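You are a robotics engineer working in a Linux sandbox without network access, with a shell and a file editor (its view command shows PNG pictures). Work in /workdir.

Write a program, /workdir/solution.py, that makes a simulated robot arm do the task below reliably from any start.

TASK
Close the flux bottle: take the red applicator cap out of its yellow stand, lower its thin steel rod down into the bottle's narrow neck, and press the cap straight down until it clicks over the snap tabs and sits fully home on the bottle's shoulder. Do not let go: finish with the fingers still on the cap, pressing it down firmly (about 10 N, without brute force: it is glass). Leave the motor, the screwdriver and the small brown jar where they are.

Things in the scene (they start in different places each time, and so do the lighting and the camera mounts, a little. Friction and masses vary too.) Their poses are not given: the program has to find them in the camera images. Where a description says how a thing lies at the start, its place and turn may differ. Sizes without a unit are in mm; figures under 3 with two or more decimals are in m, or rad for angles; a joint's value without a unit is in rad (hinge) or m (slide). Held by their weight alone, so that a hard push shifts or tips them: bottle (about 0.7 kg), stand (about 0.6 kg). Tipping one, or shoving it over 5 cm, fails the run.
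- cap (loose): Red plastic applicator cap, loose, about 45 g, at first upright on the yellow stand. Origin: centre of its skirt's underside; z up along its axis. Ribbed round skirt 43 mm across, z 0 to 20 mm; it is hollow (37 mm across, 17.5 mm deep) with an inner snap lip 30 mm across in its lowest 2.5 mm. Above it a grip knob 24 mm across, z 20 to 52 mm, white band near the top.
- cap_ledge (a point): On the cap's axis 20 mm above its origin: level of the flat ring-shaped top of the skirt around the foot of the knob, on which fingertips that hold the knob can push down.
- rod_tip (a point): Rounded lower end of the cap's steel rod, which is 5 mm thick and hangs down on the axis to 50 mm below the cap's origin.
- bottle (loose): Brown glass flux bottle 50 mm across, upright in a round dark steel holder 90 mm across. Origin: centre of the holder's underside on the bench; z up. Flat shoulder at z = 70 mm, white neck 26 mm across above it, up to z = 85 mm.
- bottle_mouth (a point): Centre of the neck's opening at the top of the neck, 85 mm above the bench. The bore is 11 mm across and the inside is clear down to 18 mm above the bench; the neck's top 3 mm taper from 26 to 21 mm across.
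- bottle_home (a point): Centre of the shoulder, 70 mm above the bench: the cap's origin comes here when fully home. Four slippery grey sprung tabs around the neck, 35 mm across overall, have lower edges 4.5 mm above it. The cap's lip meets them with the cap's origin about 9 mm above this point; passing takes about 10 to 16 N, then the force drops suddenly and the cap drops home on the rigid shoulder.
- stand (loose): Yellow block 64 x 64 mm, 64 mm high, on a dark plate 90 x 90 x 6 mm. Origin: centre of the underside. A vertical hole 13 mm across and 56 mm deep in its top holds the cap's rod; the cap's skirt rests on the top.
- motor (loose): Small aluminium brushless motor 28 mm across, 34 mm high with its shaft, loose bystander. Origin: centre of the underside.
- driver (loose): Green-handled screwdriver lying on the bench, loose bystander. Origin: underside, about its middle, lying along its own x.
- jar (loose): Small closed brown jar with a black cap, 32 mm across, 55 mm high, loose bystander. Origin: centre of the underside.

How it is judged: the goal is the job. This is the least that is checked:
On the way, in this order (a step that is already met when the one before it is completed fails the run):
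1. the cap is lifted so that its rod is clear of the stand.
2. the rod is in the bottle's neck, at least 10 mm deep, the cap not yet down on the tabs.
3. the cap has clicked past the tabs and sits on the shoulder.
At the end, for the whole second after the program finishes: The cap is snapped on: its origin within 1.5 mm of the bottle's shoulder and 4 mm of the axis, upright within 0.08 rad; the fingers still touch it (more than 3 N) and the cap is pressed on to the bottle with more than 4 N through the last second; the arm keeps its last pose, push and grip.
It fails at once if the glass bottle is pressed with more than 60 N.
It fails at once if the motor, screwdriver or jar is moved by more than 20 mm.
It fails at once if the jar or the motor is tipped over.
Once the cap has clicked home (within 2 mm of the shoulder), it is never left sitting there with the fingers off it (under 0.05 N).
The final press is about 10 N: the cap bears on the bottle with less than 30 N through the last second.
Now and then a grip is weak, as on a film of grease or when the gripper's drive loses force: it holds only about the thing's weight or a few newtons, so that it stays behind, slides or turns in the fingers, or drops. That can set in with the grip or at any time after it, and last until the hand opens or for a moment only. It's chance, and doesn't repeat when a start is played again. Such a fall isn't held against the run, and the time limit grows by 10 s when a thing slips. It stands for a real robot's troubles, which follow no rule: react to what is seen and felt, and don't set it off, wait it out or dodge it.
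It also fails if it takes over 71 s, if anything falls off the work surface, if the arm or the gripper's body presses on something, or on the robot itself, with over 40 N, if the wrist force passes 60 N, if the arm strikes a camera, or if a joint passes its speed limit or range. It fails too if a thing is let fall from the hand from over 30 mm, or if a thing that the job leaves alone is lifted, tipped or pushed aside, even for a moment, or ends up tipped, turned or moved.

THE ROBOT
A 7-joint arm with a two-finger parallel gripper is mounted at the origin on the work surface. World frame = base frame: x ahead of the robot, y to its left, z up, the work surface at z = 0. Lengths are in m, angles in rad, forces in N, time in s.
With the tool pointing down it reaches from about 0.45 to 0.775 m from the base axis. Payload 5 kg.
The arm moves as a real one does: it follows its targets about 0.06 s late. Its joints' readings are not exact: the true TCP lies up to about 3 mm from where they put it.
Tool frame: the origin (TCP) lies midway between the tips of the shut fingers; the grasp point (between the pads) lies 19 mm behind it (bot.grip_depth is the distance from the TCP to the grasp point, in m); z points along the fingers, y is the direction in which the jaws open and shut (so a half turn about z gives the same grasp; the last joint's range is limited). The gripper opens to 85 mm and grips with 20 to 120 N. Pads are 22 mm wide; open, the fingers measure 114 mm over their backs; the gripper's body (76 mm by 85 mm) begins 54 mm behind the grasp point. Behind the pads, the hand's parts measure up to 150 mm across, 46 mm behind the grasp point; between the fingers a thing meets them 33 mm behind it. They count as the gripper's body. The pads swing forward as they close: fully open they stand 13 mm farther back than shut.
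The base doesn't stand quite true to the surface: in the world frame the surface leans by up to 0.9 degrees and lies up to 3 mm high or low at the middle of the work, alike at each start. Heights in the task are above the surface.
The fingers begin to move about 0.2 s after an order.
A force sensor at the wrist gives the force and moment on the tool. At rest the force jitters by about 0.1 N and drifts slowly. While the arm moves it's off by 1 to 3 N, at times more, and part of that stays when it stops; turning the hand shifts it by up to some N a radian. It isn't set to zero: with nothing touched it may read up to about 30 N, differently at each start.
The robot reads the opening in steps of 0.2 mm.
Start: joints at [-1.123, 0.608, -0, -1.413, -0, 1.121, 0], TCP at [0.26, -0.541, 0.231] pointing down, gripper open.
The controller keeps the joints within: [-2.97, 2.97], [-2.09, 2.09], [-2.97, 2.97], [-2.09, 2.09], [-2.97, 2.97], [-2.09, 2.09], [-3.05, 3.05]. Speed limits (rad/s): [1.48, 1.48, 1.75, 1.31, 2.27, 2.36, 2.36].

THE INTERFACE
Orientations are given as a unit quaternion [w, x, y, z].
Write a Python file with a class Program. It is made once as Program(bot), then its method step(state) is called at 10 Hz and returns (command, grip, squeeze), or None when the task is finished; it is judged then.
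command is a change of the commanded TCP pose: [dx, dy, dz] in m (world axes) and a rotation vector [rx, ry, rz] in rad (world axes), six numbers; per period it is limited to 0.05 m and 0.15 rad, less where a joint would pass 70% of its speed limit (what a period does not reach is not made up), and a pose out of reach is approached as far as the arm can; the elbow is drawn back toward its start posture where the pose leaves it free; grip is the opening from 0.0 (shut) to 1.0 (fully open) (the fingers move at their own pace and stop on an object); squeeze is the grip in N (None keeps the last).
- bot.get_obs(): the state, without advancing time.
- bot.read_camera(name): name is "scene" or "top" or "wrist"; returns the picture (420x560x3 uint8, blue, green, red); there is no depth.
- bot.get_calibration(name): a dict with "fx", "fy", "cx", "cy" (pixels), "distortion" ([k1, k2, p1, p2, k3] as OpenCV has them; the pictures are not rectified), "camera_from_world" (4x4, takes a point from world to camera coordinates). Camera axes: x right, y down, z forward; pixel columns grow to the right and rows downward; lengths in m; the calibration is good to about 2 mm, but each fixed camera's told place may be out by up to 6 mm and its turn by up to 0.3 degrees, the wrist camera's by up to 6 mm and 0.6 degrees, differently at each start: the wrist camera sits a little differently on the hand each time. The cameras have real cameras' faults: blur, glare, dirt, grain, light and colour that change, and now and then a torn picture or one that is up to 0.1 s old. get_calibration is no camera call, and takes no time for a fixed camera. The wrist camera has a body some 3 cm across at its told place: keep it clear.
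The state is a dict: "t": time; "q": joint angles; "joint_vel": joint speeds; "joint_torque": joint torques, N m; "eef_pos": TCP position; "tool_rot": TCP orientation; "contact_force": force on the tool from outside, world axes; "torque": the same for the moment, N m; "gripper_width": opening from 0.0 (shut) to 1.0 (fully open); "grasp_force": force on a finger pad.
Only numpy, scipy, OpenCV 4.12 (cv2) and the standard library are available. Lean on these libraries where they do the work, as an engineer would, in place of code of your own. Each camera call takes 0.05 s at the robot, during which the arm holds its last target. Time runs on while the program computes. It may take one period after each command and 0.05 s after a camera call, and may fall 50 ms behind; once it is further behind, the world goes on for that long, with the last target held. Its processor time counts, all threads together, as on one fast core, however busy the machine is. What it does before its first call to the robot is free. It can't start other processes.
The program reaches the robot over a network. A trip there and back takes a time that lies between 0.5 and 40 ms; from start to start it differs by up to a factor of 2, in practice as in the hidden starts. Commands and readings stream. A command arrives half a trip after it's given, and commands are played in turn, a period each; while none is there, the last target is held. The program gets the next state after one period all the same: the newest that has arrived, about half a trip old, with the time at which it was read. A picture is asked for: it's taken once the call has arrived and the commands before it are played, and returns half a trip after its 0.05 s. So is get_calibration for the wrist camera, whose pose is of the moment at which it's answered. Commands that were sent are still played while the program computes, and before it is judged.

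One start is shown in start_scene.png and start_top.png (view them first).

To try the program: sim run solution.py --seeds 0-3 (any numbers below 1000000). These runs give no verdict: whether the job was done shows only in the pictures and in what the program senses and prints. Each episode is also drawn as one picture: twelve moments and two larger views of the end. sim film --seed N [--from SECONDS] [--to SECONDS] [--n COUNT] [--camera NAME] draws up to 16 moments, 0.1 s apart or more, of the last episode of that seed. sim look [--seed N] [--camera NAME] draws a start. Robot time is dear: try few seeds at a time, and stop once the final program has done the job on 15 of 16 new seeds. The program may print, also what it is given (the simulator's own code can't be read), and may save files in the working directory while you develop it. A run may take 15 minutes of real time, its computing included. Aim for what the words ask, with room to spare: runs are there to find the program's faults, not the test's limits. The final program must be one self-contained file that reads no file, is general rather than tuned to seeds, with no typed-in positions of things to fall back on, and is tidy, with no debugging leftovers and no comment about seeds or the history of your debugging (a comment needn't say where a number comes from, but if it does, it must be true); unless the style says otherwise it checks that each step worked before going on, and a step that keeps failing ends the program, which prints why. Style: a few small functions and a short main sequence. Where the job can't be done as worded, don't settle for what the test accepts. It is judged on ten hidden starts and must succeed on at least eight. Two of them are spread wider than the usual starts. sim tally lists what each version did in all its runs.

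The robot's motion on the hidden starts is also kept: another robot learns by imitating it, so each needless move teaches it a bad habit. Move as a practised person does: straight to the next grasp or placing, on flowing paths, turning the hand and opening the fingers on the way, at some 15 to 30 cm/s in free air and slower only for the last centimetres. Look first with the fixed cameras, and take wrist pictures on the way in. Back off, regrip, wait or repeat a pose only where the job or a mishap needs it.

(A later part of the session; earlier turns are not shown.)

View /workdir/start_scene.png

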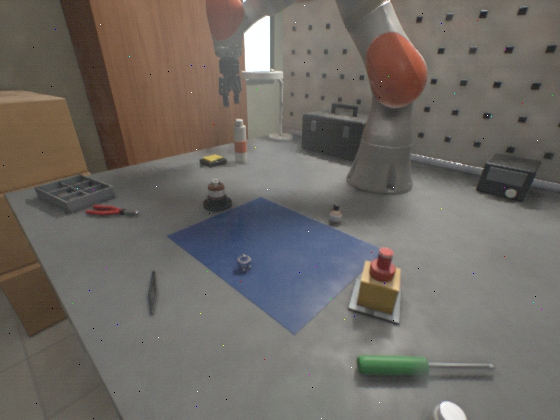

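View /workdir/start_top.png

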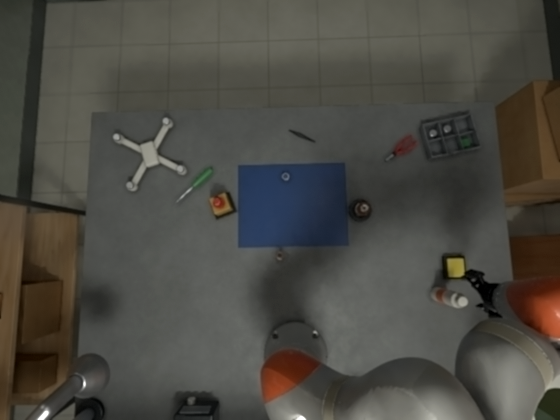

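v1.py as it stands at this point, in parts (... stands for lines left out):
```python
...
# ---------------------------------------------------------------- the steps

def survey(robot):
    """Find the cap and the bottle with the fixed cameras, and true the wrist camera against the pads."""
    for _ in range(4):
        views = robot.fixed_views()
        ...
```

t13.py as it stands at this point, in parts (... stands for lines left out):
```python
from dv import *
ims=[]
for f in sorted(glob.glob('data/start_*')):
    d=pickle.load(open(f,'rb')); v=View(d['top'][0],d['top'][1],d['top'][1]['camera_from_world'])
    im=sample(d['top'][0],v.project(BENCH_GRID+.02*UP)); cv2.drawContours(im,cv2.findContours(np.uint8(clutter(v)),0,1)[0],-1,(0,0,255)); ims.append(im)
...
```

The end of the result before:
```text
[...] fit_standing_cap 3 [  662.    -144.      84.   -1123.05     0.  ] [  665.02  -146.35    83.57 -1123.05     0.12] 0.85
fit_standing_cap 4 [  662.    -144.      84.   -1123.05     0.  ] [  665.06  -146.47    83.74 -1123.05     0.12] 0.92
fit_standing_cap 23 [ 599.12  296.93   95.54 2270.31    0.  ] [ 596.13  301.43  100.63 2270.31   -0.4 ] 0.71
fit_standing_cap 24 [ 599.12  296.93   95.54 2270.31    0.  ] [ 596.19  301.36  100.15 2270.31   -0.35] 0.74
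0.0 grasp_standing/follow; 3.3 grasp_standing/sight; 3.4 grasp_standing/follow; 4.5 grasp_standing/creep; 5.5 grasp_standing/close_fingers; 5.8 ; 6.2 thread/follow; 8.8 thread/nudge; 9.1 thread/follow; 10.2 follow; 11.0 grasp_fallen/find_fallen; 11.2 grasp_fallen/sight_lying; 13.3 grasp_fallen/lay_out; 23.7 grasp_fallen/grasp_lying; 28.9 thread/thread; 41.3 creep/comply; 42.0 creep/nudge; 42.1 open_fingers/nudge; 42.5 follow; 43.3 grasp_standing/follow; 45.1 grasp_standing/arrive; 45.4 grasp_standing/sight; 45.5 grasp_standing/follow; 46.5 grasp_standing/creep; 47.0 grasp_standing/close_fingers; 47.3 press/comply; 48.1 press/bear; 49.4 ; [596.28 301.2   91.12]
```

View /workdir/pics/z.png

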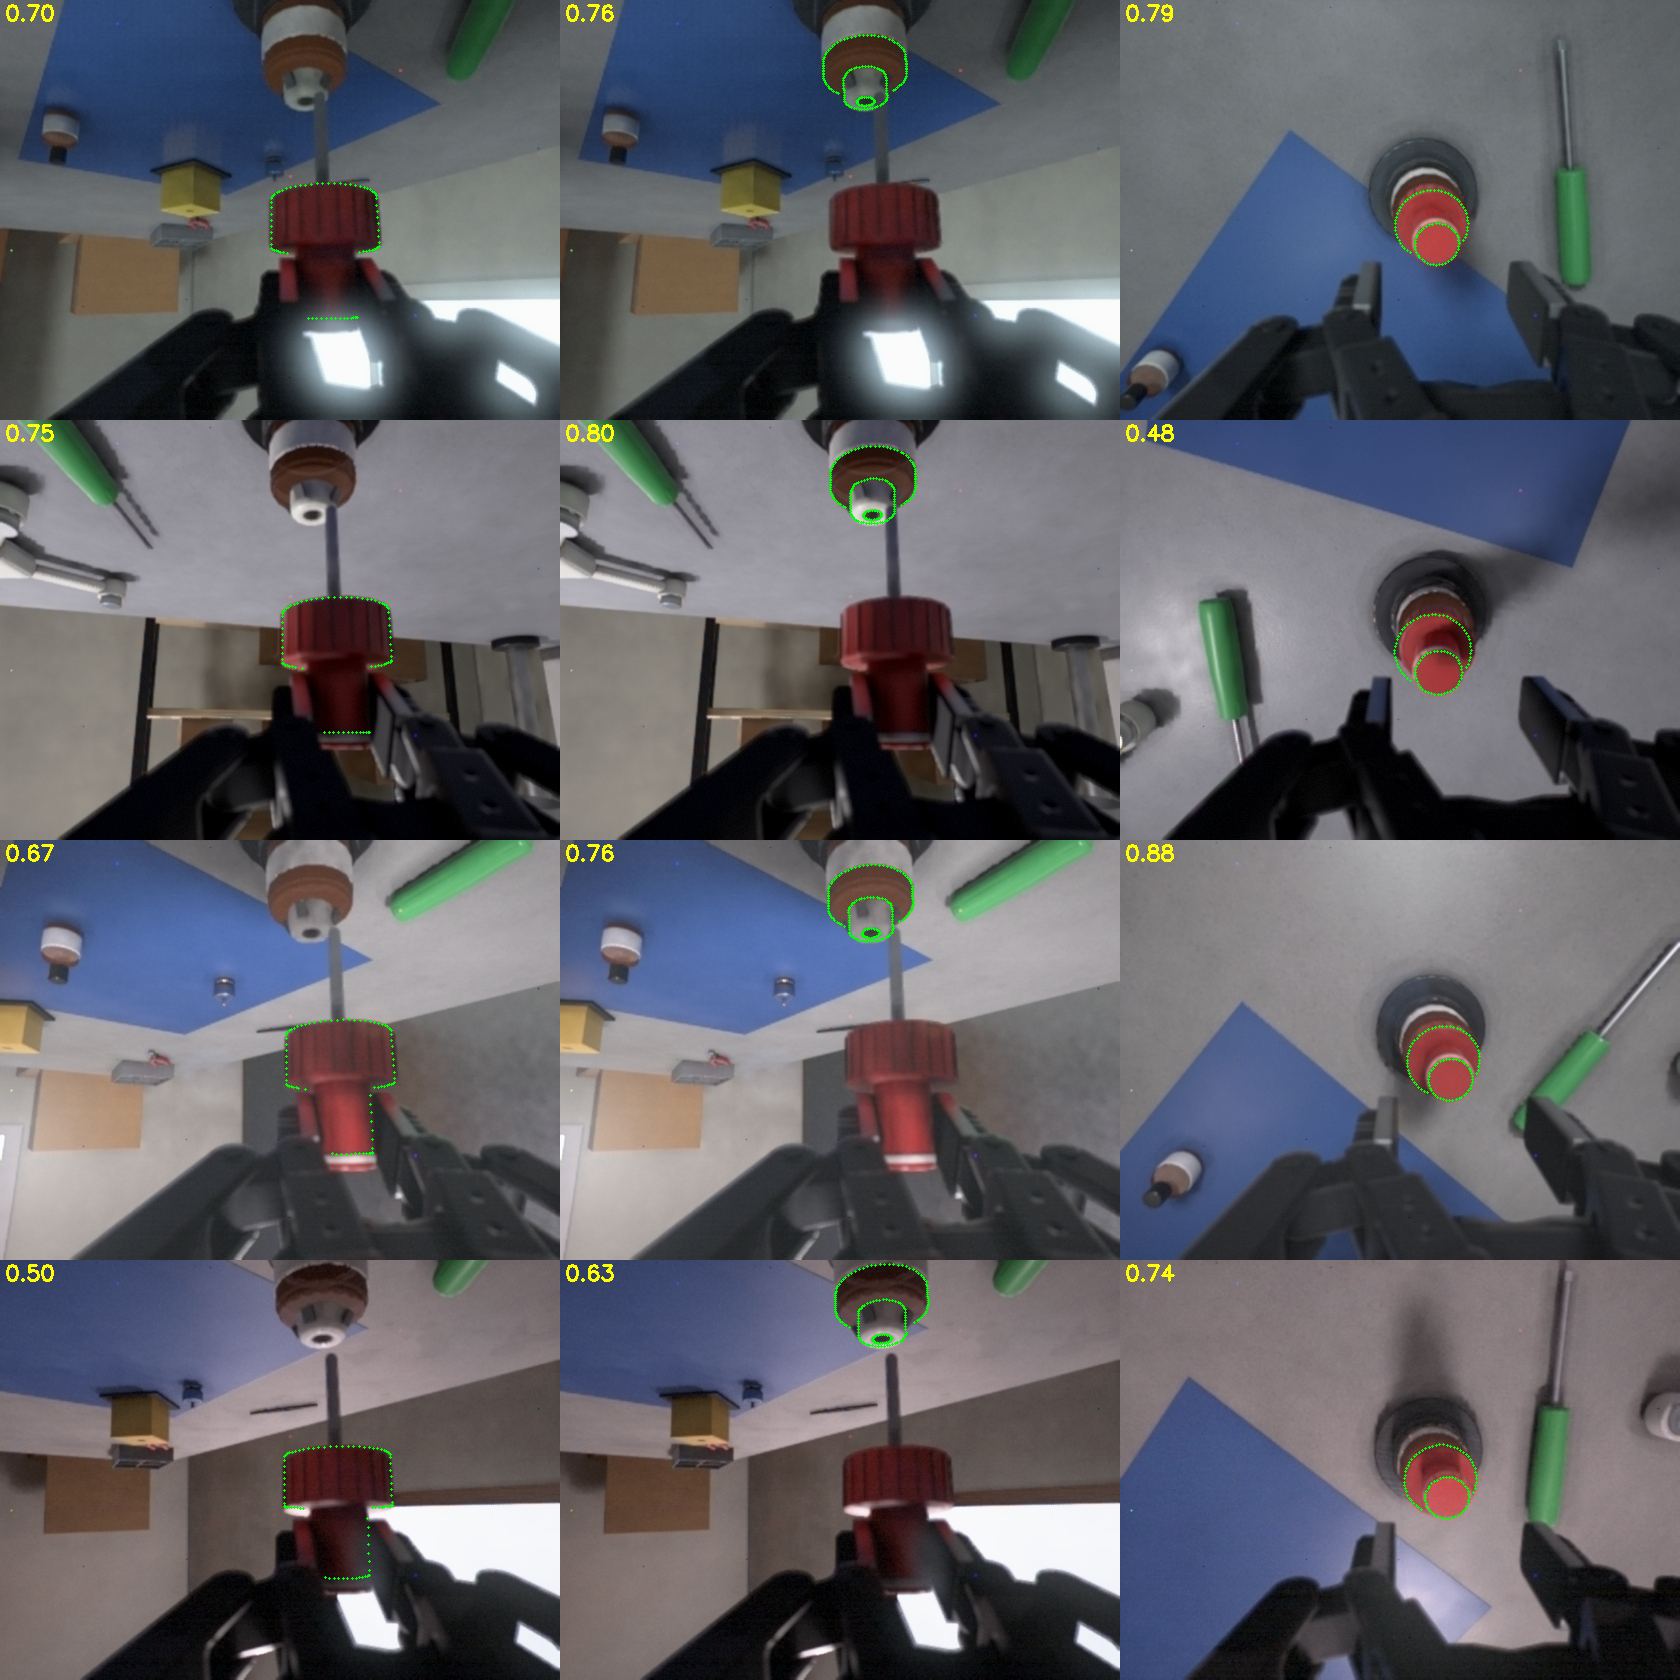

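```bash
cd /workdir; cp solution.py v2.py; cat > solution.py <<'E'
"""Close the flux bottle: take the cap from its stand, thread its rod into the neck and press it home.

The fixed cameras find the things roughly. The wrist camera, trued against the finger pads, measures the cap and the
mouth on the way in, and the force sensor guides every contact. A cap that slips is taken anew from where it ends up.

A pose is (x, y, z, yaw, tilt). The cap is placed by its ledge and the bottle by its mouth. A hold is the ledge's place
in the tool frame followed by the cap's turn between the pads.
"""
from collections import deque

import cv2
import numpy as np
from scipy.interpolate import BSpline
from scipy.optimize import least_squares
from scipy.spatial.transform import Rotation

MM = 1e-3
UP = np.array([0.0, 0.0, 1.0])

# The things.
STAND_TOP, MOUTH_HEIGHT = 64 * MM, 85 * MM
SKIRT, ROD_TIP = 20 * MM, 70 * MM  # below the ledge
ON_TABS, HOME = 14 * MM, 5 * MM  # the ledge above the mouth
LYING = 1.86  # tilt of a cap that rests on its skirt and its knob
SQUARE_HOLD = np.zeros(4)  # fingertips on the ledge

# The robot.
DT, CAMERA_TIME = 0.1, 0.05
FAST, CREEP, ACCEL = 0.28, 0.008, 0.6
PATH_SCALE = np.array([1, 1, 1, 0.3, 0.35])  # path length that each coordinate of a pose counts for
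OPEN, ASTRIDE, EMPTY = 0.6, 0.34, 0.2  # openings: clear of the cap, loose around the knob, less than the knob
SQUEEZE, TOUCH, PRESS, PROOF = 40.0, 2.0, 10.0, 23.0
STIFFNESS = 30 / MM
SHOULDER, HAND_LENGTH, INNER_REACH, WRIST_RANGE = 0.36 * UP, 0.3, 0.44, 2.9
HAND_SECTIONS = [(11, 33, 0), (11, 40, 25), (16, 50, 45), (20, 64, 62), (38, 43, 73), (38, 43, 100)]
HAND_POINTS = MM * np.array([[x * half_depth, y * half_width, -back] for half_depth, half_width, back in HAND_SECTIONS
                             for x in (-1, 0, 1) for y in np.linspace(-1, 1, 9)])

# Mishaps.
ATTEMPTS = 7
SLANT = 0.79  # a lying cap is grasped at this tilt, so that the hand can stand it upright
RIM_SEARCH = MM * np.array([[0, 0, 0], [0, 0, 0], [3.5, 0, 0], [-3.5, 0, 0], [0, 3.5, 0], [0, -3.5, 0]])

# What the fixed cameras look for: stacked cylinders of (radius, bottom, top, colour), in mm.
BENCH, DARK, WHITE = (140, 125, 110), (35, 35, 35), (200, 200, 200)
BROWN, RED, YELLOW = (45, 60, 100), (55, 55, 190), (65, 160, 205)
BOTTLE = [(53, 0, 0, BENCH), (45, 0, 8, DARK), (28, 8, 32, DARK), (25, 32, 38, BROWN),
          (25, 38, 59, WHITE), (24, 59, 69, BROWN), (13, 70, 84, WHITE), (4, 85, 85, BROWN)]
CAP_ON_STAND = [(60, 0, 0, BENCH), (50, 0, 6, DARK), (36, 6, 64, YELLOW), (21.5, 64, 84, RED), (12, 84, 116, RED)]
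GRID_STEP = 2 * MM
GRID = np.moveaxis(np.mgrid[0.33:0.81:GRID_STEP, -0.48:0.48:GRID_STEP, 0:1][..., 0], 0, -1)

# Weights of blue, green and red.
GREY, REDNESS, PALENESS = np.float32([[0.1, 0.6, 0.3], [0, -1.1, 1], [0.5, 1, -1]])
OPPONENT = np.float32([[0.33, 0.33, 0.33], [0, -1.5, 1.5], [-1, 1, 0]])


class Failure(Exception):
    """The job cannot go on."""


class Mishap(Exception):
    """The cap has to be taken anew."""


# ---------------------------------------------------------------- frames and paths

def frame(position, rotation=Rotation.identity()):
    T = np.eye(4)
    T[:3, :3], T[:3, 3] = rotation.as_matrix(), position
    return T


def apply(T, points):
    return points @ T[:3, :3].T + T[:3, 3]


def hand_frame(pose):
    """The tilt swings the fingers from straight down toward the yaw."""
    return frame(pose[:3], Rotation.from_euler("ZYX", [pose[3], -pose[4], np.pi]))


def cap_frame(pose):
    """The tilt swings the rod from straight down toward the yaw."""
    return frame(pose[:3], Rotation.from_euler("ZY", [pose[3], -pose[4]]))


def held_frame(hold):
    return frame(hold[:3], Rotation.from_euler("YX", [hold[3], np.pi]))


def leaning_frame(x):
    """For a place followed by small turns about x and y."""
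    return frame(x[:3], Rotation.from_rotvec([x[3], x[4], 0]))


def bearing(place):
    return np.arctan2(place[1], place[0])


def raised(pose, height):
    return pose + np.r_[height * UP, 0, 0]


def backed(pose, distance):
    """The pose drawn back along the fingers."""
    return pose - np.r_[distance * hand_frame(pose)[:3, 2], 0, 0]


def rod_at(place, yaw, hold):
    """The hand's pose that stands the held cap upright with the rod's tip at the place."""
    pose = np.r_[0, 0, 0, yaw, -hold[3]]
    return np.r_[place - apply(hand_frame(pose) @ held_frame(hold), -ROD_TIP * UP), pose[3:]]


def is_same_hold(hold, other):
    apart = apply(held_frame(hold), -ROD_TIP * UP) - apply(held_frame(other), -ROD_TIP * UP)
    return np.hypot(*apart[:2]) < 2.2 * MM and abs(apart[2]) < 2.2 * MM and abs(hold[3] - other[3]) < 0.06


def settle_on(start, goal):
    """A descent that takes up its sideways correction early."""
    share = np.linspace(0, 1, 20)[:, None]
    early = np.sin(np.pi / 2 * np.minimum(share / 0.6, 1)) ** 2
    return start + (goal - start) * np.where([0, 0, 1, 0, 0], share, early)


def swoop(start, goal, rise, drop):
    """A path that leaves straight up, keeps off the robot's base and arrives straight down."""
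    across = (goal - start)[:2]
    distance = max(np.linalg.norm(across), MM)
    lead = min(0.3, 0.06 / distance) * (goal - start) * [1, 1, 0, 1, 1]
    high_start, high_goal = raised(start, rise), raised(goal, min(drop, distance))
    corners = [start, high_start, high_start + lead, high_goal - lead, high_goal, goal]
    path = BSpline([0, 0, 0, 0, 0.3, 0.7, 1, 1, 1, 1], corners, 3)(np.linspace(0, 1, 100))
    share = (path[:, :2] - start[:2]) @ across / distance ** 2
    radius = np.linalg.norm(path[:, :2], axis=1)
    lack = min(INNER_REACH, radius[0], radius[-1]) - radius.min()
    path[:, :2] *= (1 + 4 * share * (1 - share) * max(lack, 0) / radius)[:, None]
    return path


# ---------------------------------------------------------------- shapes, given in mm, as short directed edges

def line(a, b):
    points = np.linspace(a, b, 9) * MM
    return np.stack([points[:-1], points[1:]], axis=1)


def arc(radius, z, start=0.0, stop=2 * np.pi):
    a = np.linspace(start, stop, int((3 + radius / 3) * abs(stop - start)) + 2)
    points = np.c_[radius * np.cos(a), radius * np.sin(a), np.full_like(a, z)] * MM
    return np.stack([points[:-1], points[1:]], axis=1)


def outline(radius, bottom, top, eye):
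    """The silhouette of a cylinder about the z axis."""
    half = np.arccos(min(radius * MM / np.hypot(*eye[:2]), 0.99))
    left, right = bearing(eye) - half, bearing(eye) + half
    upper = arc(radius, top, right, left + 2 * np.pi * (eye[2] > top * MM))
    lower = arc(radius, bottom, left + 2 * np.pi * (eye[2] < bottom * MM), right)
    sides = line(lower[-1, 1] / MM, upper[0, 0] / MM), line(upper[-1, 1] / MM, lower[0, 0] / MM)
    return np.vstack([lower, upper, *sides])


def sight_lines(edges, eye, first, last):
    """A row of points, in mm, from each edge toward the eye."""
    middle = edges.mean(axis=1, keepdims=True)
    ray = (eye - middle) / np.linalg.norm(eye - middle, axis=2, keepdims=True)
    return middle / MM + ray * np.arange(first, last, 3)[:, None]


def crosses(rows, radius, bottom, top):
    """Which rows of points, in mm, enter a cylinder about the z axis."""
    x, y, z = np.moveaxis(rows, -1, 0)
    return ((np.hypot(x, y) < radius) & (z > bottom) & (z < top)).any(axis=1)


def is_overhead(eye):
    return eye[2] > 0.7 * np.linalg.norm(eye)


def cap_faces(eye):
    """The rims of the ledge and of the knob's top."""
    ledge = arc(21.25, 0)
    return np.vstack([ledge[~crosses(sight_lines(ledge, eye, 0, 70), 13.5, 0, 33)], arc(11.1, 32)])


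def cap_outline(eye):
    """The silhouette of the cap's red part, which from the side ends at the white band."""
    skirt = outline(21.2, -20, 0, eye)
    knob = outline(11.5, 0, 31.7, eye) if is_overhead(eye) else outline(11.8, 0, 26.5, np.r_[eye[:2], 0.02])
    return np.vstack([skirt[~crosses(sight_lines(skirt, eye, -60, 60), 13, 0, 33)],
                      knob[~crosses(sight_lines(knob, eye, -60, 60), 22.5, -21, 1)]])


def bottle_edges(eye):
    """The bore, the white neck and the brown shoulder."""
    if is_overhead(eye):
        neck, shoulder = arc(12.5, -2), arc(24.5, -20, bearing(eye) + 2.4, bearing(eye) - 2.4)
    else:
        neck, shoulder = outline(12.6, -15, -2, eye), outline(24.8, -26, -17, eye)[:, ::-1]
        shoulder = shoulder[~crosses(sight_lines(shoulder, eye, 0, 60), 16, -15, 1)]
    return np.vstack([arc(5.1, 0)[:, ::-1], neck, shoulder])


# ---------------------------------------------------------------- rough vision: maps of the bench

class View:
    """A picture and the camera that took it."""

    def __init__(self, image, lens, camera_from_scene):
        self.image, self.lens, self.T = image.astype(np.float32), lens, camera_from_scene
        self.eye = np.linalg.inv(self.T)[:3, 3]

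    def eye_in(self, T):
        return apply(np.linalg.inv(T), self.eye)

    def project(self, points):
        lens, p = self.lens, apply(self.T, points)
        k1, k2, _, _, k3 = lens["distortion"]
        xy = p[..., :2] / np.maximum(p[..., 2:], MM)
        r2 = (xy ** 2).sum(axis=-1, keepdims=True)
        return xy * (1 + r2 * (k1 + r2 * (k2 + r2 * k3))) * [lens["fx"], lens["fy"]] + [lens["cx"], lens["cy"]]


def sample(image, pixels):
    pixels = np.float32(np.clip(pixels, -1e4, 1e4))
    return cv2.remap(image, pixels, None, cv2.INTER_LINEAR, borderMode=cv2.BORDER_REPLICATE)


def render(view, model, place):
    """Template, mask, and the template's corner relative to the pixel of the place."""
    rims = [view.project(np.vstack([arc(r, z)[:, 0] for z in (z0, z1)]) + place) for r, z0, z1, _ in model]
    corner = np.vstack(rims).min(axis=0) - 1
    width, height = np.ceil(np.vstack(rims).max(axis=0) + 2 - corner).astype(int)
    canvas = np.full((3 * height, 3 * width, 4), (*BENCH, 0), np.uint8)
    for rim, (*_, colour) in zip(rims, model):
        cv2.fillConvexPoly(canvas, cv2.convexHull(np.int32(np.round(3 * (rim - corner) + 1))), (*colour, 255))
    canvas = cv2.GaussianBlur(cv2.resize(canvas, (width, height), interpolation=cv2.INTER_AREA), (0, 0), 0.7)
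    return np.float32(canvas[..., :3]), np.uint8(canvas[..., 3] > 128), corner - view.project(place)


def likeness(view, model, tile):
    """How well the model matches the picture at each place of a tile of the grid."""
    template, mask, offset = render(view, model, tile.mean(axis=(0, 1)))
    pixels = view.project(tile) + offset
    corner = pixels.min(axis=(0, 1)) - 4
    size = (pixels.max(axis=(0, 1)) + 4 - corner).astype(int) + mask.shape[::-1]
    patch = cv2.getRectSubPix(view.image, size.tolist(), (corner + (size - 1) / 2).tolist())
    score = cv2.matchTemplate(cv2.transform(patch, OPPONENT), cv2.transform(template, OPPONENT),
                              cv2.TM_CCOEFF_NORMED, mask=mask)
    score = np.where(np.abs(score) <= 1, score, np.float32(0))
    return sample((score + cv2.dilate(score, np.ones((5, 5)))) / 2, pixels - corner)


def locate(views, model, taken=None):
    """The place on the bench, away from a taken one, where the views show the model, or None."""
    tiles = [np.array_split(row, 6, axis=1) for row in np.array_split(GRID, 3)]
    score = np.mean([np.block([[likeness(v, model, t) for t in row] for row in tiles]) for v in views], axis=0)
    if taken is not None:
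        score[np.linalg.norm(GRID - taken, axis=-1) < 0.08] = 0
    return GRID.reshape(-1, 3)[score.argmax()] if score.max() > 0.42 else None


def red_spots(view):
    """A map that is high where something red and of the cap's size lies."""
    blue, green, red = cv2.split(cv2.GaussianBlur(view.image, (0, 0), 0.8))
    redness = (red - green - 1.5 * np.maximum(green - blue, 0)) / (red + 20)
    seen = sample(np.pad(np.clip(4 * (redness - 0.17), 0, 1), 1), view.project(GRID + SKIRT * UP) + 1)
    return np.maximum(cv2.GaussianBlur(seen, (0, 0), 5) - 1.2 * cv2.GaussianBlur(seen, (0, 0), 20), 0)


def clutter(view):
    """A map that is true near small things that stand out from their surroundings."""
    seen = sample(cv2.GaussianBlur(view.image, (0, 0), 0.8), view.project(GRID + 0.02 * UP))
    around = cv2.medianBlur(np.uint8(seen), 45)
    marked = np.uint8(np.abs(seen - around).max(axis=2) > np.minimum(0.13 * around.max(axis=2) + 4, 20))
    return cv2.dilate(cv2.morphologyEx(marked, cv2.MORPH_OPEN, np.ones((3, 3))), np.ones((9, 9))) > 0


# ---------------------------------------------------------------- fine vision: edges in the wrist camera

def edge_pixels(view, edges):
    """Each edge's middle in the picture, and its normal toward the side that should be brighter."""
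    ends = view.project(edges)
    along = ends[:, 1] - ends[:, 0]
    return ends.mean(axis=1), along[:, ::-1] * [1, -1] / np.linalg.norm(along, axis=1, keepdims=True)


def fit_edges(view, colour, visible, placing, guesses, spread, reach=24):
    """Fit the parameters x that lay the edges visible(x), moved by placing(x), on the picture's edges.

    Returns x and the share of the edges that were found.
    """
    channel = cv2.GaussianBlur(view.image @ colour, (0, 0), 1.0)
    gradient = np.dstack([cv2.Sobel(channel, -1, 1, 0), cv2.Sobel(channel, -1, 0, 1)]) / 8
    shifts = np.mgrid[-reach:reach + 1:2, -reach:reach + 1:2].reshape(2, -1).T

    def slopes(pixels, normals):
        return np.einsum("ijk,ik->ij", sample(gradient, pixels), normals)

    def best_shift(x):
        pixels, normals = edge_pixels(view, apply(placing(x), visible(x)))
        slope = slopes(pixels[:, None] + shifts, normals)
        score = (slope / np.sqrt(np.abs(slope) + 1)).mean(axis=0)
        return score.max(), shifts[score.argmax()], x

    _, shift, guess = max(map(best_shift, guesses), key=lambda found: found[0])
    x = guess
    for span in (5, 3, 2.5):
        edges, steps = visible(x), np.arange(-span, span + 0.1, 0.25)
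        pixels, normals = edge_pixels(view, apply(placing(x), edges))
        slope = slopes((pixels + shift)[:, None] + steps[:, None] * normals[:, None], normals)
        offset, strength = steps[slope.argmax(axis=1)], slope.max(axis=1)
        seen = pixels + shift + offset[:, None] * normals
        weight = np.clip(strength / max(np.percentile(strength, 70), 1), 0, 1) * (np.abs(offset) < span)

        def misses(y):
            return ((view.project(apply(placing(y), edges)).mean(axis=1) - seen) * normals).sum(axis=1)

        x = least_squares(lambda y: np.r_[weight * misses(y), (y - guess) / spread], x,
                          x_scale=spread, loss="soft_l1", f_scale=0.7, max_nfev=8).x
        shift = 0
    return x, np.mean((weight > 0.25) & (np.abs(misses(x)) < 1.2))


def fit_mount(view):
    """How far the fully open pads appear from their true place in the tool frame, or None."""
    pad = np.vstack([line([10.2, 47.5, -13], [10.2, 43, -13]), line([9, 42.5, -13], [-8, 42.5, -13]),
                     line([-10.2, 42.5, -15], [-10.2, 42.5, -29])])
    pads, guesses = np.vstack([pad[:, ::-1], pad * [1, -1, 1]]), [z * MM * UP for z in (-4, 0, 4)]
    shift, found = fit_edges(view, GREY, lambda x: pads, frame, guesses, np.full(3, 4 * MM), 30)
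    return shift if found > 0.55 else None


def fit_standing_cap(view, guess, lean):
    """The ledge's place, near a guess, of a cap that stands within about the lean of upright, or None."""
    x, found = fit_edges(view, REDNESS, lambda x: cap_faces(view.eye_in(leaning_frame(x))), leaning_frame,
                         [np.r_[guess, 0, 0]], np.array([6 * MM, 6 * MM, 6 * MM, lean, lean]))
    return x[:3] if found > 0.5 else None


def fit_lying_cap(view, guesses):
    """The pose of the fallen cap near one of the guesses, or None."""
    pose, found = fit_edges(view, REDNESS, lambda x: cap_outline(view.eye_in(cap_frame(x))), cap_frame,
                            guesses, np.array([0.01, 0.01, MM, 0.2, 0.004]), 40)
    return pose if found > 0.55 else None


def fit_hold(view, expected):
    """How the cap sits between the pads, from a view of the tool frame, or None."""
    def visible(x):
        eye = view.eye_in(held_frame(x))
        edges, near = cap_outline(eye), (bearing(eye) - 1.2, bearing(eye) + 1.2)
        if is_overhead(eye):  # the ledge's rim and the white band show too
            edges = np.vstack([edges, arc(21.6, 0, *near), arc(12.2, 31, *near)])
        way = sight_lines(apply(held_frame(x), edges), view.eye, 0, 70)
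        behind_pad = (np.abs(way[..., 0]) < 12.5) & (np.abs(way[..., 1]) > 11) & (way[..., 2] < 1)
        return edges[~behind_pad.any(axis=1)]

    hold, found = fit_edges(view, REDNESS, visible, held_frame, [expected], np.array([MM, MM, MM, 0.01]), 10)
    if found < 0.6:
        slips = [expected + [0, 0, slide * MM, turn / 10] for slide in (0, 7, 14, 21) for turn in range(-3, 4)]
        other, more = fit_edges(view, REDNESS, visible, held_frame, slips, np.array([3 * MM, MM, 3 * MM, 0.05]), 16)
        if more > found + 0.08:
            hold, found = other, more
    return hold if found > 0.4 else None


def fit_mouth(view, guess):
    """The centre of the bottle's mouth near a guess, or None."""
    edges = bottle_edges(view.eye - guess)
    x, found = fit_edges(view, PALENESS, lambda x: edges, leaning_frame,
                         [np.r_[guess, 0, 0]], np.array([3 * MM, 3 * MM, 3 * MM, 0.03, 0.03]))
    return x[:3] if found > 0.45 else None


# ---------------------------------------------------------------- the robot and the bench

class Robot:
    """The commanded pose, the senses, and motions as generators of one command a period."""

    def __init__(self, bot):
        self.bot, self.state = bot, bot.get_obs()
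        self.target = self.hand(self.state)
        self.pose = np.r_[self.target[:3, 3], bearing(self.target[:, 0]), 0.0]
        self.velocity, self.grip, self.holding = np.zeros(5), 1.0, False
        self.history, self.tare = deque([self.state], maxlen=4), np.zeros(3)
        self.lens = bot.get_calibration("wrist")
        self.camera_from_tool = self.lens["camera_from_world"] @ self.target

    @staticmethod
    def hand(state):
        return frame(state["eef_pos"], Rotation.from_quat(state["tool_rot"], scalar_first=True))

    def sense(self, state):
        self.state = state
        self.history.append(state)

    def zero_force(self):
        self.tare = np.mean([state["contact_force"] for state in self.history], axis=0)

    def force(self, age=0):
        return self.history[-1 - age]["contact_force"] - self.tare

    def grips_firmly(self):
        return self.state["grasp_force"] > SQUEEZE / 2

    def fixed_views(self):
        lenses = {name: self.bot.get_calibration(name) for name in ("scene", "top")}
        return [View(self.bot.read_camera(name), lens, lens["camera_from_world"]) for name, lens in lenses.items()]

    def wrist_views(self):
        """One wrist picture, as a view of the world and as a view of the tool frame."""
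        before, image, after = self.bot.get_obs(), self.bot.read_camera("wrist"), self.bot.get_obs()
        hand, since_picture = self.hand(after), CAMERA_TIME / max(after["t"] - before["t"], CAMERA_TIME)
        hand[:3, 3] += since_picture * (before["eef_pos"] - after["eef_pos"])
        return (View(image, self.lens, self.camera_from_tool @ np.linalg.inv(hand)),
                View(image, self.lens, self.camera_from_tool))

    def step_to(self, pose):
        if self.holding and self.state["gripper_width"] < EMPTY:
            raise Mishap("the cap slipped out of the fingers")
        target = hand_frame(pose)
        turn = Rotation.from_matrix(target[:3, :3] @ self.target[:3, :3].T)
        command = np.r_[target[:3, 3] - self.target[:3, 3], turn.as_rotvec()]
        self.velocity, self.pose, self.target = (pose - self.pose) / DT, pose, target
        yield command, self.grip, SQUEEZE

    def nudge(self, shift=(0, 0, 0)):
        yield from self.step_to(self.pose + np.r_[shift, 0, 0])

    def follow(self, path, speed=FAST, end_speed=0.0):
        path = np.vstack([self.pose, path])
        along = np.r_[0, np.cumsum(np.linalg.norm(np.diff(path, axis=0) * PATH_SCALE, axis=1))]
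        stations, v = [0.0], np.linalg.norm(self.velocity * PATH_SCALE)
        while stations[-1] < along[-1] - 0.1 * MM:
            braking = np.sqrt(end_speed ** 2 + 2 * ACCEL * (along[-1] - stations[-1])) - ACCEL * DT
            v = min(speed, v + ACCEL * DT, max(braking, end_speed, 0.015))
            stations.append(stations[-1] + v * DT)
        for station in stations[1:]:
            s = station * along[-1] / stations[-1]
            yield from self.step_to(np.array([np.interp(s, along, column) for column in path.T]))

    def brake(self):
        while np.linalg.norm(self.velocity * PATH_SCALE) > 2 * ACCEL * DT:
            yield from self.step_to(self.pose + 0.5 * DT * self.velocity)

    def arrive(self):
        """Come to rest, and make up what the joints' speed limits cut from a large turn."""
        for _ in range(4):
            for _ in range(3):
                yield from self.nudge()
            hand = self.hand(self.state)
            if np.abs((hand - self.target) * [0.1, 0.1, 0.1, 1]).max() < MM:
                return
            self.target = hand
        raise Failure("the arm cannot reach the pose it needs")

    def comply(self, down):
        """Go down by so much, giving way to sideways force."""
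        side = self.force() * [1, 1, 0]
        give = side * (1 - 0.8 / max(np.linalg.norm(side), 0.8)) * 0.05 * MM
        yield from self.nudge(np.clip(give, -0.3 * MM, 0.3 * MM) - down * UP)

    def bear(self, force):
        """One step toward pressing down with the force."""
        yield from self.comply(min(0.55 * (force - self.force()[2]) / STIFFNESS, 0.3 * MM))

    def creep(self, distance, speed=CREEP):
        """Go down slowly; stop and return True on touching something."""
        for _ in range(round(distance / (speed * DT))):
            if self.force()[2] > TOUCH:
                yield from self.nudge(UP * (self.state["eef_pos"][2] - self.pose[2]))
                return True
            yield from self.comply(speed * DT)
        return False


class Bench:
    """What is known of the things. The seat is the ledge's place while the stand or the bottle has the rod."""

    def __init__(self, views, stand, bottle):
        self.first_views, self.clutter = views, None
        self.stand, self.mouth = stand, bottle + MOUTH_HEIGHT * UP
        self.seat = self.seat_below(stand)

    def seat_below(self, place):
        seats = self.stand + (STAND_TOP + SKIRT) * UP, self.mouth + ON_TABS * UP
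        return next((seat for seat in seats if np.linalg.norm((seat - place)[:2]) < 0.03), None)

    def cap_on_bottle(self):
        return np.linalg.norm((self.seat - self.mouth)[:2]) < 0.03

    def blocks(self, rows):
        """Whether any of the points meet the bottle or the stand."""
        bottle, stand = (rows - self.mouth) / MM, (rows - self.stand) / MM
        return (crosses(bottle, 20, -99, 4) | crosses(bottle, 30, -99, -11) | crosses(stand, 44, -99, 68)).any()

    def crowded(self, points):
        """Whether any of the points may touch one of the small things that stand about."""
        if self.clutter is None:
            self.clutter = clutter(self.first_views[1])
        cells = np.int32((points[points[..., 2] < 0.06] - GRID[0, 0])[:, :2] / GRID_STEP)
        return self.clutter[tuple(np.clip(cells, 0, np.array(self.clutter.shape) - 1).T)].any()


# ---------------------------------------------------------------- the steps of the job

def survey(robot):
    """Find the cap and the bottle with the fixed cameras, and true the wrist camera against the pads."""
    for _ in range(4):
        views, shift = robot.fixed_views(), fit_mount(robot.wrist_views()[1])
        stand = locate(views, CAP_ON_STAND)
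        bottle = locate(views, BOTTLE, stand)
        if shift is not None and stand is not None and bottle is not None:
            robot.camera_from_tool = robot.camera_from_tool @ frame(shift)
            return Bench(views, stand, bottle)
    raise Failure("the cameras do not show the cap, the bottle and the fingertips")


def sight(robot, measure, what, sink=0.0):
    """Take wrist pictures, sinking on at first, until two of them give the same place."""
    earlier = []
    for count in range(10):
        now = measure(*robot.wrist_views())
        if now is not None:
            for other in earlier:
                if np.all(np.abs(now - other)[:3] < np.array([1.2, 1.2, 2.5]) * MM):
                    return np.r_[(now + other)[:3] / 2, now[3:]]
            earlier.append(now)
        yield from robot.nudge(-UP * sink * (count < 2))
    raise (Failure if robot.holding else Mishap)(f"no clear sight of the {what}")


def close_fingers(robot, meanwhile):
    robot.grip = 0.0
    for _ in range(8):
        yield from meanwhile()
        if robot.grips_firmly() and EMPTY < robot.state["gripper_width"] < ASTRIDE:
            robot.holding = True
            return
    raise Mishap("the fingers have no firm grip on the knob")


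def let_go(robot):
    """Open the fingers, and draw a slanted hand back from the knob."""
    robot.grip, robot.holding = OPEN, False
    yield from robot.brake()
    for _ in range(10):
        if robot.state["gripper_width"] > 0.45:
            break
        yield from robot.nudge()
    else:
        raise Failure("the fingers do not open")
    if robot.pose[4] != 0:
        clear = backed(robot.pose, 0.04)
        yield from robot.follow([clear, raised(backed(clear, 0.02), 0.07)], end_speed=0.1)


def grasp_standing(robot, bench):
    """Take the cap by its knob where it stands, with the fingertips on the ledge."""
    guess, yaw, slanted, on_bottle = bench.seat, robot.pose[3], robot.pose[4] != 0, bench.cap_on_bottle()
    lean, search = (0.05, 2.5 * MM) if on_bottle else (0.001, 6 * MM)  # the tabs would yield to a long search
    robot.grip, bench.seat = OPEN, None
    yield from robot.follow(swoop(robot.pose, np.r_[guess + 0.08 * UP, yaw, 0], 0, 0.05), end_speed=0.08)
    if slanted:
        yield from robot.arrive()
    bench.seat = yield from sight(robot, lambda world, _: fit_standing_cap(world, guess, lean), "cap", 8 * MM)
    if on_bottle:
        bench.mouth = bench.seat - ON_TABS * UP
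    path = settle_on(robot.pose, np.r_[bench.seat + MM * UP, yaw, 0])
    yield from robot.follow(path[:12], 0.15, 0.12)
    robot.grip = ASTRIDE
    yield from robot.follow(path[12:], 0.15, CREEP)
    robot.zero_force()
    yield from robot.creep(search, 0.005)
    yield from close_fingers(robot, lambda: robot.bear(TOUCH))


def lift_out(robot):
    """Draw the rod out of the stand; if the grip has faded by then, set the cap back."""
    seated = robot.pose
    yield from robot.follow([raised(seated, 0.055)], end_speed=0.2)
    if robot.grips_firmly():
        return
    yield from robot.nudge()
    while not robot.grips_firmly():
        if robot.pose[2] < seated[2] + 0.01:
            raise Mishap("the grip is weak")
        yield from robot.nudge(-4 * MM * UP)
    yield from robot.follow([raised(seated, 0.055)], end_speed=0.2)


def sight_mouth(robot, bench, hold, sink):
    """Measure the mouth and the held cap in the same pictures; returns the hold."""
    def measure(world, tool):
        mouth, seen = fit_mouth(world, bench.mouth), fit_hold(tool, hold)
        return None if mouth is None or seen is None else np.r_[mouth, seen]

    measured = yield from sight(robot, measure, "mouth and the held cap", sink)
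    bench.mouth = measured[:3]
    return hold if is_same_hold(measured[3:], hold) else measured[3:]


def thread_rod(robot, bench, hold):
    """Carry the cap to the bottle and put the rod's tip into the neck; returns the hold."""
    bench.seat, sideways = None, abs(hold[3]) > 0.5
    if sideways:  # the hand lies across the arm, and sees the mouth from beside it
        yaw = bearing(bench.mouth) + np.copysign(1.8, robot.pose[3] - bearing(robot.pose))
        viewpoint, sink, rise, drop = np.array([0.04 * np.cos(yaw), 0.04 * np.sin(yaw), 0.02]), 0.0, 0.1, 0.06
    else:
        yaw, viewpoint, sink, rise, drop = robot.pose[3], 0.058 * UP, 8 * MM, 0.04, 0.02
    path = swoop(robot.pose, rod_at(bench.mouth + viewpoint, yaw, hold), rise, drop)
    for offset in Rotation.from_euler("z", yaw).apply(RIM_SEARCH):
        yield from robot.follow(path, end_speed=sink / DT)
        if sideways:
            yield from robot.arrive()
        hold = yield from sight_mouth(robot, bench, hold, sink)
        above_rim = rod_at(bench.mouth + offset + 5 * MM * UP, yaw, hold)
        yield from robot.follow(settle_on(robot.pose, above_rim), 0.15, CREEP)
        robot.zero_force()
        if not (yield from robot.creep(11 * MM)):
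            bench.seat = bench.mouth + ON_TABS * UP
            return hold
        print("The rod met the rim; looking again.")
        path = [raised(robot.pose, 0.015), rod_at(bench.mouth + viewpoint, yaw, hold)]
    raise Failure("the rod does not find the bottle's neck")


def lower_to_tabs(robot, bench, hold):
    """Lower the threaded cap to just above the tabs; one that is not held squarely is left on them."""
    seen = fit_hold(robot.wrist_views()[1], hold)
    if seen is not None and seen[2] > hold[2] + 4 * MM:
        hold = seen
    ledge = apply(hand_frame(robot.pose), hold[:3])
    yield from robot.follow([raised(robot.pose, bench.seat[2] + 5 * MM - ledge[2])], 0.08, CREEP)
    if not is_same_hold(hold, SQUARE_HOLD):
        yield from robot.creep(10 * MM)
        raise Mishap("the cap is in the bottle, but not held squarely")


def click_home(robot, bench):
    """Push the cap past the tabs and on to the shoulder."""
    peak, peak_height, clicked, drawn = 0.0, robot.pose[2], False, False
    for _ in range(100):
        force = robot.force()[2]
        if force > peak and not clicked:
            peak, peak_height = force, robot.state["eef_pos"][2]
        clicked |= peak > 6 and force < peak - 5
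        drawn |= force < -3  # the tabs pull a cap that has passed them; unless that is felt, a harder push tests it
        goal = PRESS if drawn else PROOF
        if force > goal - 2:
            break
        has_room = robot.pose[2] > peak_height - 3 * MM if clicked else force < 16 and not drawn
        yield from (robot.comply(CREEP * DT) if has_room else robot.bear(goal))
    else:
        raise Failure("the cap does not meet the shoulder")
    if not drawn and robot.pose[2] > bench.mouth[2] + HOME + 5 * MM:
        yield from robot.follow([raised(robot.pose, 3 * MM)])
        raise Mishap("the cap is stuck above the tabs")


def hold_down(robot):
    for _ in range(60):
        yield from robot.bear(PRESS)
        if all(abs(robot.force(age)[2] - PRESS) < 1 for age in range(3)):
            return
    raise Failure("the press does not settle")


# ---------------------------------------------------------------- picking up a fallen cap

def find_fallen(robot, bench):
    """Where a new red spot has come to rest on the bench."""
    before = [cv2.dilate(red_spots(view), np.ones((7, 7))) for view in bench.first_views] + [0]
    last = np.zeros(3)
    for _ in range(25):
        views = robot.fixed_views() + [robot.wrist_views()[0]]
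        score = sum(np.maximum(red_spots(view) - old, 0) for view, old in zip(views, before))
        place = GRID.reshape(-1, 3)[score.argmax()] + SKIRT * UP
        if score.max() > 0.2 and np.linalg.norm(place - last) < 5 * MM:
            return place
        last = place
        yield from robot.nudge()
    raise Failure("the fallen cap is not to be seen at rest within reach")


def sight_lying(robot, place):
    """Look from above at the cap that lies near the place; returns its pose."""
    radius = np.hypot(*place[:2])
    above = np.r_[place[:2] * np.clip(radius, 0.43, 0.76) / radius, 0.14, robot.pose[3], 0]
    yield from robot.follow(swoop(robot.pose, above, 0, 0.02))
    guesses = [np.r_[place, yaw, LYING] for yaw in np.arange(0, 2 * np.pi, 0.3)]
    return (yield from sight(robot, lambda world, _: fit_lying_cap(world, guesses), "fallen cap"))


def knob_grasp(cap, tilt):
    """The hand's pose on the knob of a lying cap, slanted from the knob's end."""
    turn = np.clip((cap[3] - bearing(cap) + np.pi) % (2 * np.pi) - np.pi, -WRIST_RANGE, WRIST_RANGE)
    knob = apply(cap_frame(cap), (22 - 7 * tilt / SLANT) * MM * UP)
    return backed(np.r_[knob, bearing(cap) + turn, tilt], -2 * MM)


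def can_grasp(bench, cap, tilt):
    """Whether the way to that grasp is within reach, keeps the wrist bent, and is free."""
    grasp = knob_grasp(cap, tilt)
    way_in = [backed(grasp, back) for back in np.linspace(0, 0.09, 7)]
    reach = [np.linalg.norm(backed(pose, HAND_LENGTH)[:3] - SHOULDER) for pose in way_in]
    if min(reach) < 0.415 or max(reach) > 0.8 or tilt * np.cos(grasp[3] - bearing(grasp)) > 0.3:
        return False
    swept = np.array([apply(hand_frame(pose), HAND_POINTS) for pose in way_in])
    return not (bench.blocks(swept) or tilt == SLANT and bench.crowded(swept))


def grasp_lying(robot, rough, tilt):
    """Pick the cap up from the bench; returns the pose in which it lay, and the hold."""
    yield from robot.follow(swoop(robot.pose, backed(knob_grasp(rough, tilt), 0.09), 0, 0.05))
    yield from robot.arrive()
    cap = yield from sight(robot, lambda world, _: fit_lying_cap(world, [rough]), "fallen cap")
    grasp = knob_grasp(cap, tilt)
    if abs(grasp[3] - robot.pose[3]) > 0.5:
        raise Mishap("the fallen cap has turned")
    yield from robot.follow([backed(grasp, 0.045), grasp], 0.12)
    yield from close_fingers(robot, robot.nudge)
    ledge = apply(np.linalg.inv(hand_frame(grasp)), cap[:3])
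    yield from robot.follow([raised(grasp, 0.1)], end_speed=0.15)
    return cap, np.array([ledge[0], 0, ledge[2], cap[4] - tilt])


def free_place(bench, cap):
    """The nearest pose for the lying cap that has room around it and can be grasped at the full slant, or None."""
    poses = [np.array([r * np.cos(a), r * np.sin(a), cap[2], a + turn, LYING])
             for r in (0.5, 0.55, 0.6) for a in np.arange(-0.7, 0.71, 0.07) for turn in (1.9, -1.9)]
    poses.sort(key=lambda pose: np.linalg.norm(knob_grasp(pose, 0) - knob_grasp(cap, 0)))
    room = np.vstack([arc(radius, 0)[:, 0] for radius in (20, 40, 60)])
    return next((pose for pose in poses if not bench.crowded(room + apply(cap_frame(pose), -0.015 * UP))
                 and can_grasp(bench, pose, SLANT)), None)


def lay_out(robot, bench, cap):
    """Move the lying cap to a free place with a steep grasp; returns its new pose."""
    tilt = next((tilt for tilt in (0.25, 0, 0.5) if can_grasp(bench, cap, tilt)), None)
    goal = free_place(bench, cap)
    if tilt is None or goal is None:
        raise Failure("the fallen cap lies out of reach, or there is no room to grasp it")
    cap, _ = yield from grasp_lying(robot, cap, tilt)
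    down = raised(knob_grasp(goal, tilt), cap[2] - goal[2])
    yield from robot.follow(swoop(robot.pose, raised(down, 0.03), 0.02, 0.1))
    yield from robot.arrive()
    yield from robot.follow([raised(down, 6 * MM)], 0.15, CREEP)
    robot.zero_force()
    yield from robot.creep(12 * MM)
    yield from let_go(robot)
    return (yield from sight_lying(robot, goal[:3]))


def grasp_fallen(robot, bench):
    """Take the fallen cap so that the hand can stand it upright; returns the hold."""
    place = yield from find_fallen(robot, bench)
    cap = yield from sight_lying(robot, place)
    if not can_grasp(bench, cap, SLANT):
        cap = yield from lay_out(robot, bench, cap)
    if not can_grasp(bench, cap, SLANT):
        raise Mishap("the cap rolled away")
    _, hold = yield from grasp_lying(robot, cap, SLANT)
    return hold


# ---------------------------------------------------------------- the main sequence

def put_cap_on(robot, bench):
    """One go at the job, from wherever the cap is."""
    if bench.seat is None:
        hold = yield from grasp_fallen(robot, bench)
    else:
        hold = SQUARE_HOLD
        yield from grasp_standing(robot, bench)
        if not bench.cap_on_bottle():
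            yield from lift_out(robot)
    if bench.seat is None or not bench.cap_on_bottle():
        hold = yield from thread_rod(robot, bench, hold)
        yield from lower_to_tabs(robot, bench, hold)
    yield from click_home(robot, bench)
    yield from hold_down(robot)


def close_bottle(robot):
    bench = survey(robot)
    for _ in range(ATTEMPTS):
        try:
            yield from put_cap_on(robot, bench)
            print("The cap is home and pressed down.")
            return
        except Mishap as mishap:
            print(f"Taking the cap anew: {mishap}.")
            if robot.holding and bench.seat is None:
                bench.seat = bench.seat_below(robot.pose[:3])
            yield from let_go(robot)
    raise Failure(f"the cap is not on after {ATTEMPTS} attempts")


class Program:
    def __init__(self, bot):
        cv2.setNumThreads(1)
        self.robot = Robot(bot)
        self.job = close_bottle(self.robot)

    def step(self, state):
        self.robot.sense(state)
        try:
            return next(self.job, None)
        except Failure as failure:
            print(f"Stopped: {failure}.")
            return None
E
python3 - <<'E'
from dv import *
d=pickle.load(open('data/r_17905060.pkl','rb'))
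for f in ['r_17905060','r_17806684','r_17800874','r_17814810']:
    d=pickle.load(open(f'data/{f}.pkl','rb'))
    for n,i,r,a in d['fits']:
        if n=='fit_standing_cap' and i>10: fit_standing_cap(views(d,i)[0],a[0][:3],.05); print(f,LAST['x']*1e3,LAST['q'])
    print(max((np.abs(s['contact_force']-d['log'][0]['contact_force']).max(),s['where']) for s in d['log'] if 'lying' in s['where']))
E
sim run probe.py --seeds 100-131 | grep -c ran
cat > t15.py <<'E'
from dv import *
import time
tiles = [np.array_split(row, 6, axis=1) for row in np.array_split(GRID, 3)]
for f in sorted(glob.glob('data/start_*')):
    d=pickle.load(open(f,'rb')); V=[View(d[n][0],d[n][1],d[n][1]['camera_from_world']) for n in('scene','top')]; o=[];p=None
    for m in (CAP_ON_STAND,BOTTLE):
        s=np.mean([np.block([[likeness(v,m,t) for t in row] for row in tiles]) for v in V],0)
        if p is not None: s[np.linalg.norm(GRID-p,axis=-1)<.08]=0
        p=GRID.reshape(-1,3)[s.argmax()]; a=s.max(); s[np.linalg.norm(GRID-p,axis=-1)<.03]=0; o+=[np.hypot(*p[:2]),p[1],a,s.max()]
    im,c=d['wrist']; fit_mount(View(im,c,c['camera_from_world']@Robot.hand(d['obs'])))
    print(np.array(o),LAST['x']*1e3,round(LAST['q'],2))
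E
python3 t15.py
```

```text
r_17905060 [513.36 287.63 102.18 -79.41  50.35] 0.8888888888888888
r_17905060 [513.15 287.8  101.06 -77.29  50.77] 0.9
r_17905060 [513.04 287.65 101.14 -77.75  53.41] 0.9213483146067416
r_17905060 [513.34 287.61 101.96 -75.53  49.47] 0.9101123595505618
r_17905060 [513.33 287.55 102.03 -79.02  50.19] 0.9333333333333333
r_17905060 [513.19 287.59 101.86 -77.07  53.38] 0.9111111111111111
r_17905060 [513.19 287.75 101.59 -74.5   53.  ] 0.898876404494382
r_17905060 [513.3  287.58 101.93 -76.12  52.07] 0.9213483146067416
(np.float64(3.390792519552753), 'put_cap_on/grasp_fallen/lay_out/grasp_lying/follow')
r_17806684 [525.69 248.64 103.82  11.7    0.36] 0.8
r_17806684 [525.72 248.49 103.27  10.69   1.24] 0.8111111111111111
(np.float64(2.541101889615743), 'put_cap_on/grasp_fallen/sight_lying/follow')
r_17800874 [538.93 312.9  102.02  -3.12   2.88] 0.8555555555555555
r_17800874 [539.23 312.68 101.21  -7.12  -0.04] 0.8888888888888888
(np.float64(2.5400827272572837), 'put_cap_on/grasp_fallen/grasp_lying/close_fingers/nudge')
r_17814810 [596.48 301.   101.1  -39.7  -14.71] 0.8791208791208791
r_17814810 [596.4  300.99 101.38 -34.15 -20.  ] 0.9
(np.float64(2.0982966501404037), 'put_cap_on/grasp_fallen/grasp_lying/follow')
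32
[ 0.55  0.15  0.76  0.53  0.61 -0.26  0.77  0.44] [-5.6   2.39 -1.78] 0.75
[ 0.65 -0.13  0.81  0.49  0.58  0.25  0.64  0.37] [-4.54 -3.51 -1.28] 0.98
[ 0.67 -0.28  0.83  0.56  0.46  0.1   0.77  0.32] [2.02 1.88 2.1 ] 0.94
[ 0.5   0.17  0.71  0.41  0.69 -0.17  0.82  0.46] [-0.91  0.61  4.45] 0.92
[ 0.47  0.15  0.77  0.48  0.55 -0.13  0.8   0.35] [-6.87  1.39  0.3 ] 0.98
[ 0.58 -0.26  0.84  0.61  0.58  0.29  0.8   0.33] [-1.87  0.69 -2.8 ] 0.98
[ 0.56 -0.15  0.84  0.55  0.47  0.2   0.82  0.39] [-2.3  -1.18 -1.8 ] 0.96
[ 0.56  0.18  0.67  0.45  0.55 -0.2   0.8   0.44] [-2.6   2.45 -4.37] 1.0
[ 0.53 -0.24  0.8   0.53  0.63  0.31  0.63  0.38] [-2.4   2.96 -1.88] 0.96
[ 0.51  0.09  0.76  0.46  0.44 -0.17  0.66  0.48] [-4.02 -1.69 -1.33] 0.9
[ 0.57  0.06  0.79  0.47  0.69 -0.2   0.8   0.39] [-5.45 -3.24  2.32] 0.85
[ 0.44  0.23  0.75  0.43  0.63 -0.26  0.74  0.41] [-7.13  2.11  1.11] 0.98
[ 0.58 -0.09  0.85  0.57  0.5   0.14  0.66  0.34] [-2.46  3.47 -3.62] 0.98
[ 0.43 -0.06  0.76  0.48  0.58  0.09  0.8   0.5 ] [-0.5   0.04 -4.1 ] 1.0
[ 0.68 -0.14  0.75  0.49  0.67  0.3   0.8   0.31] [-5.01  1.94 -1.23] 1.0
[ 0.61  0.09  0.79  0.48  0.49 -0.21  0.72  0.49] [-1.59 -4.96 -4.02] 1.0
[ 0.61  0.1   0.78  0.49  0.67 -0.31  0.82  0.38] [-6.17 -0.19 -1.45] 0.9
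[ 0.71 -0.27  0.66  0.45  0.68  0.31  0.81  0.46] [-4.44  0.93 -2.49] 0.92
[ 0.42 -0.19  0.81  0.55  0.52  0.14  0.67  0.39] [-4.87  3.14  0.01] 0.98
[ 0.58  0.19  0.72  0.49  0.64 -0.23  0.66  0.37] [ 0.2  -0.4   4.74] 0.96
[ 0.66  0.31  0.8   0.45  0.57 -0.21  0.65  0.4 ] [-5.13 -1.1  -2.21] 0.92
[ 0.56 -0.28  0.8   0.56  0.51  0.1   0.75  0.43] [-1.93  1.13 -2.28] 1.0
[ 0.52  0.2   0.74  0.53  0.54 -0.1   0.64  0.41] [-0.75  5.62 -1.14] 0.83
[ 0.54  0.04  0.78  0.54  0.55 -0.31  0.77  0.39] [-2.04  2.09  2.07] 0.88
[ 0.48 -0.15  0.74  0.49  0.5   0.15  0.7   0.48] [-1.09  5.72 -1.51] 0.88
[ 0.57  0.1   0.83  0.55  0.53 -0.24  0.71  0.42] [-6.49 -0.24  2.49] 0.9
[ 0.59  0.23  0.79  0.45  0.62 -0.31  0.69  0.41] [-3.81  1.64 -0.97] 0.96
[ 0.58 -0.3   0.63  0.43  0.49  0.21  0.77  0.36] [-5.85  0.41 -2.93] 0.98
[ 0.71  0.31  0.69  0.38  0.58 -0.2   0.75  0.39] [ 2.94  0.87 -0.83] 0.83
[ 0.54  0.23  0.79  0.47  0.52 -0.26  0.77  0.47] [-1.2   3.79 -1.73] 0.94
[ 0.63 -0.12  0.83  0.57  0.61  0.17  0.75  0.44] [-4.06  0.51  2.87] 0.96
[ 0.69 -0.24  0.78  0.54  0.42  0.19  0.76  0.37] [0.22 0.15 5.68] 0.98
[ 0.58  0.32  0.69  0.49  0.56 -0.14  0.77  0.41] [ 2.48 -2.92  0.8 ] 0.83
[ 0.61  0.15  0.75  0.51  0.71 -0.34  0.63  0.47] [0.09 0.54 5.01] 0.85
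[ 0.63 -0.18  0.85  0.51  0.54  0.22  0.67  0.35] [-1.51 -1.63  1.77] 0.75
[ 0.47  0.07  0.74  0.49  0.66 -0.27  0.76  0.42] [-8.53  1.8  -2.72] 0.9
[ 0.51  0.1   0.8   0.46  0.68 -0.3   0.8   0.46] [-1.49 -2.55  1.15] 0.98
[ 0.69  0.28  0.77  0.43  0.58 -0.26  0.81  0.45] [-4.26  1.48  3.61] 0.92
[ 0.59  0.18  0.8   0.49  0.45 -0.15  0.82  0.36] [ 1.57  4.08 -2.64] 1.0
[ 0.59 -0.14  0.84  0.55  0.52  0.32  0.72  0.35] [-2.97 -0.35 -2.62] 0.94
[ 0.56  0.11  0.79  0.51  0.5  -0.02  0.73  0.33] [-3.33 -1.7  -0.39] 1.0
[ 0.71 -0.23  0.69  0.46  0.66  0.23  0.63  0.4 ] [-5.78  0.9   2.27] 0.88
[ 0.64  0.3   0.76  0.42  0.61 -0.12  0.83  0.33] [-1.8   2.56 -0.94] 0.98
[ 0.53  0.15  0.82  0.55  0.51 -0.16  0.71  0.39] [-4.07 -1.29  2.63] 0.94
[ 0.49 -0.25  0.63  0.42  0.5   0.12  0.65  0.47] [-4.38 -2.08  1.31] 0.98
[ 0.52 -0.09  0.62  0.37  0.46  0.3   0.74  0.39] [ 1.66  3.86 -0.6 ] 0.88
[ 0.46 -0.13  0.79  0.52  0.52  0.17  0.67  0.36] [-4.78  5.52  0.22] 0.94
[ 0.56  0.16  0.71  0.39  0.59 -0.13  0.7   0.45] [ 0.36 -1.73  1.16] 0.94
```

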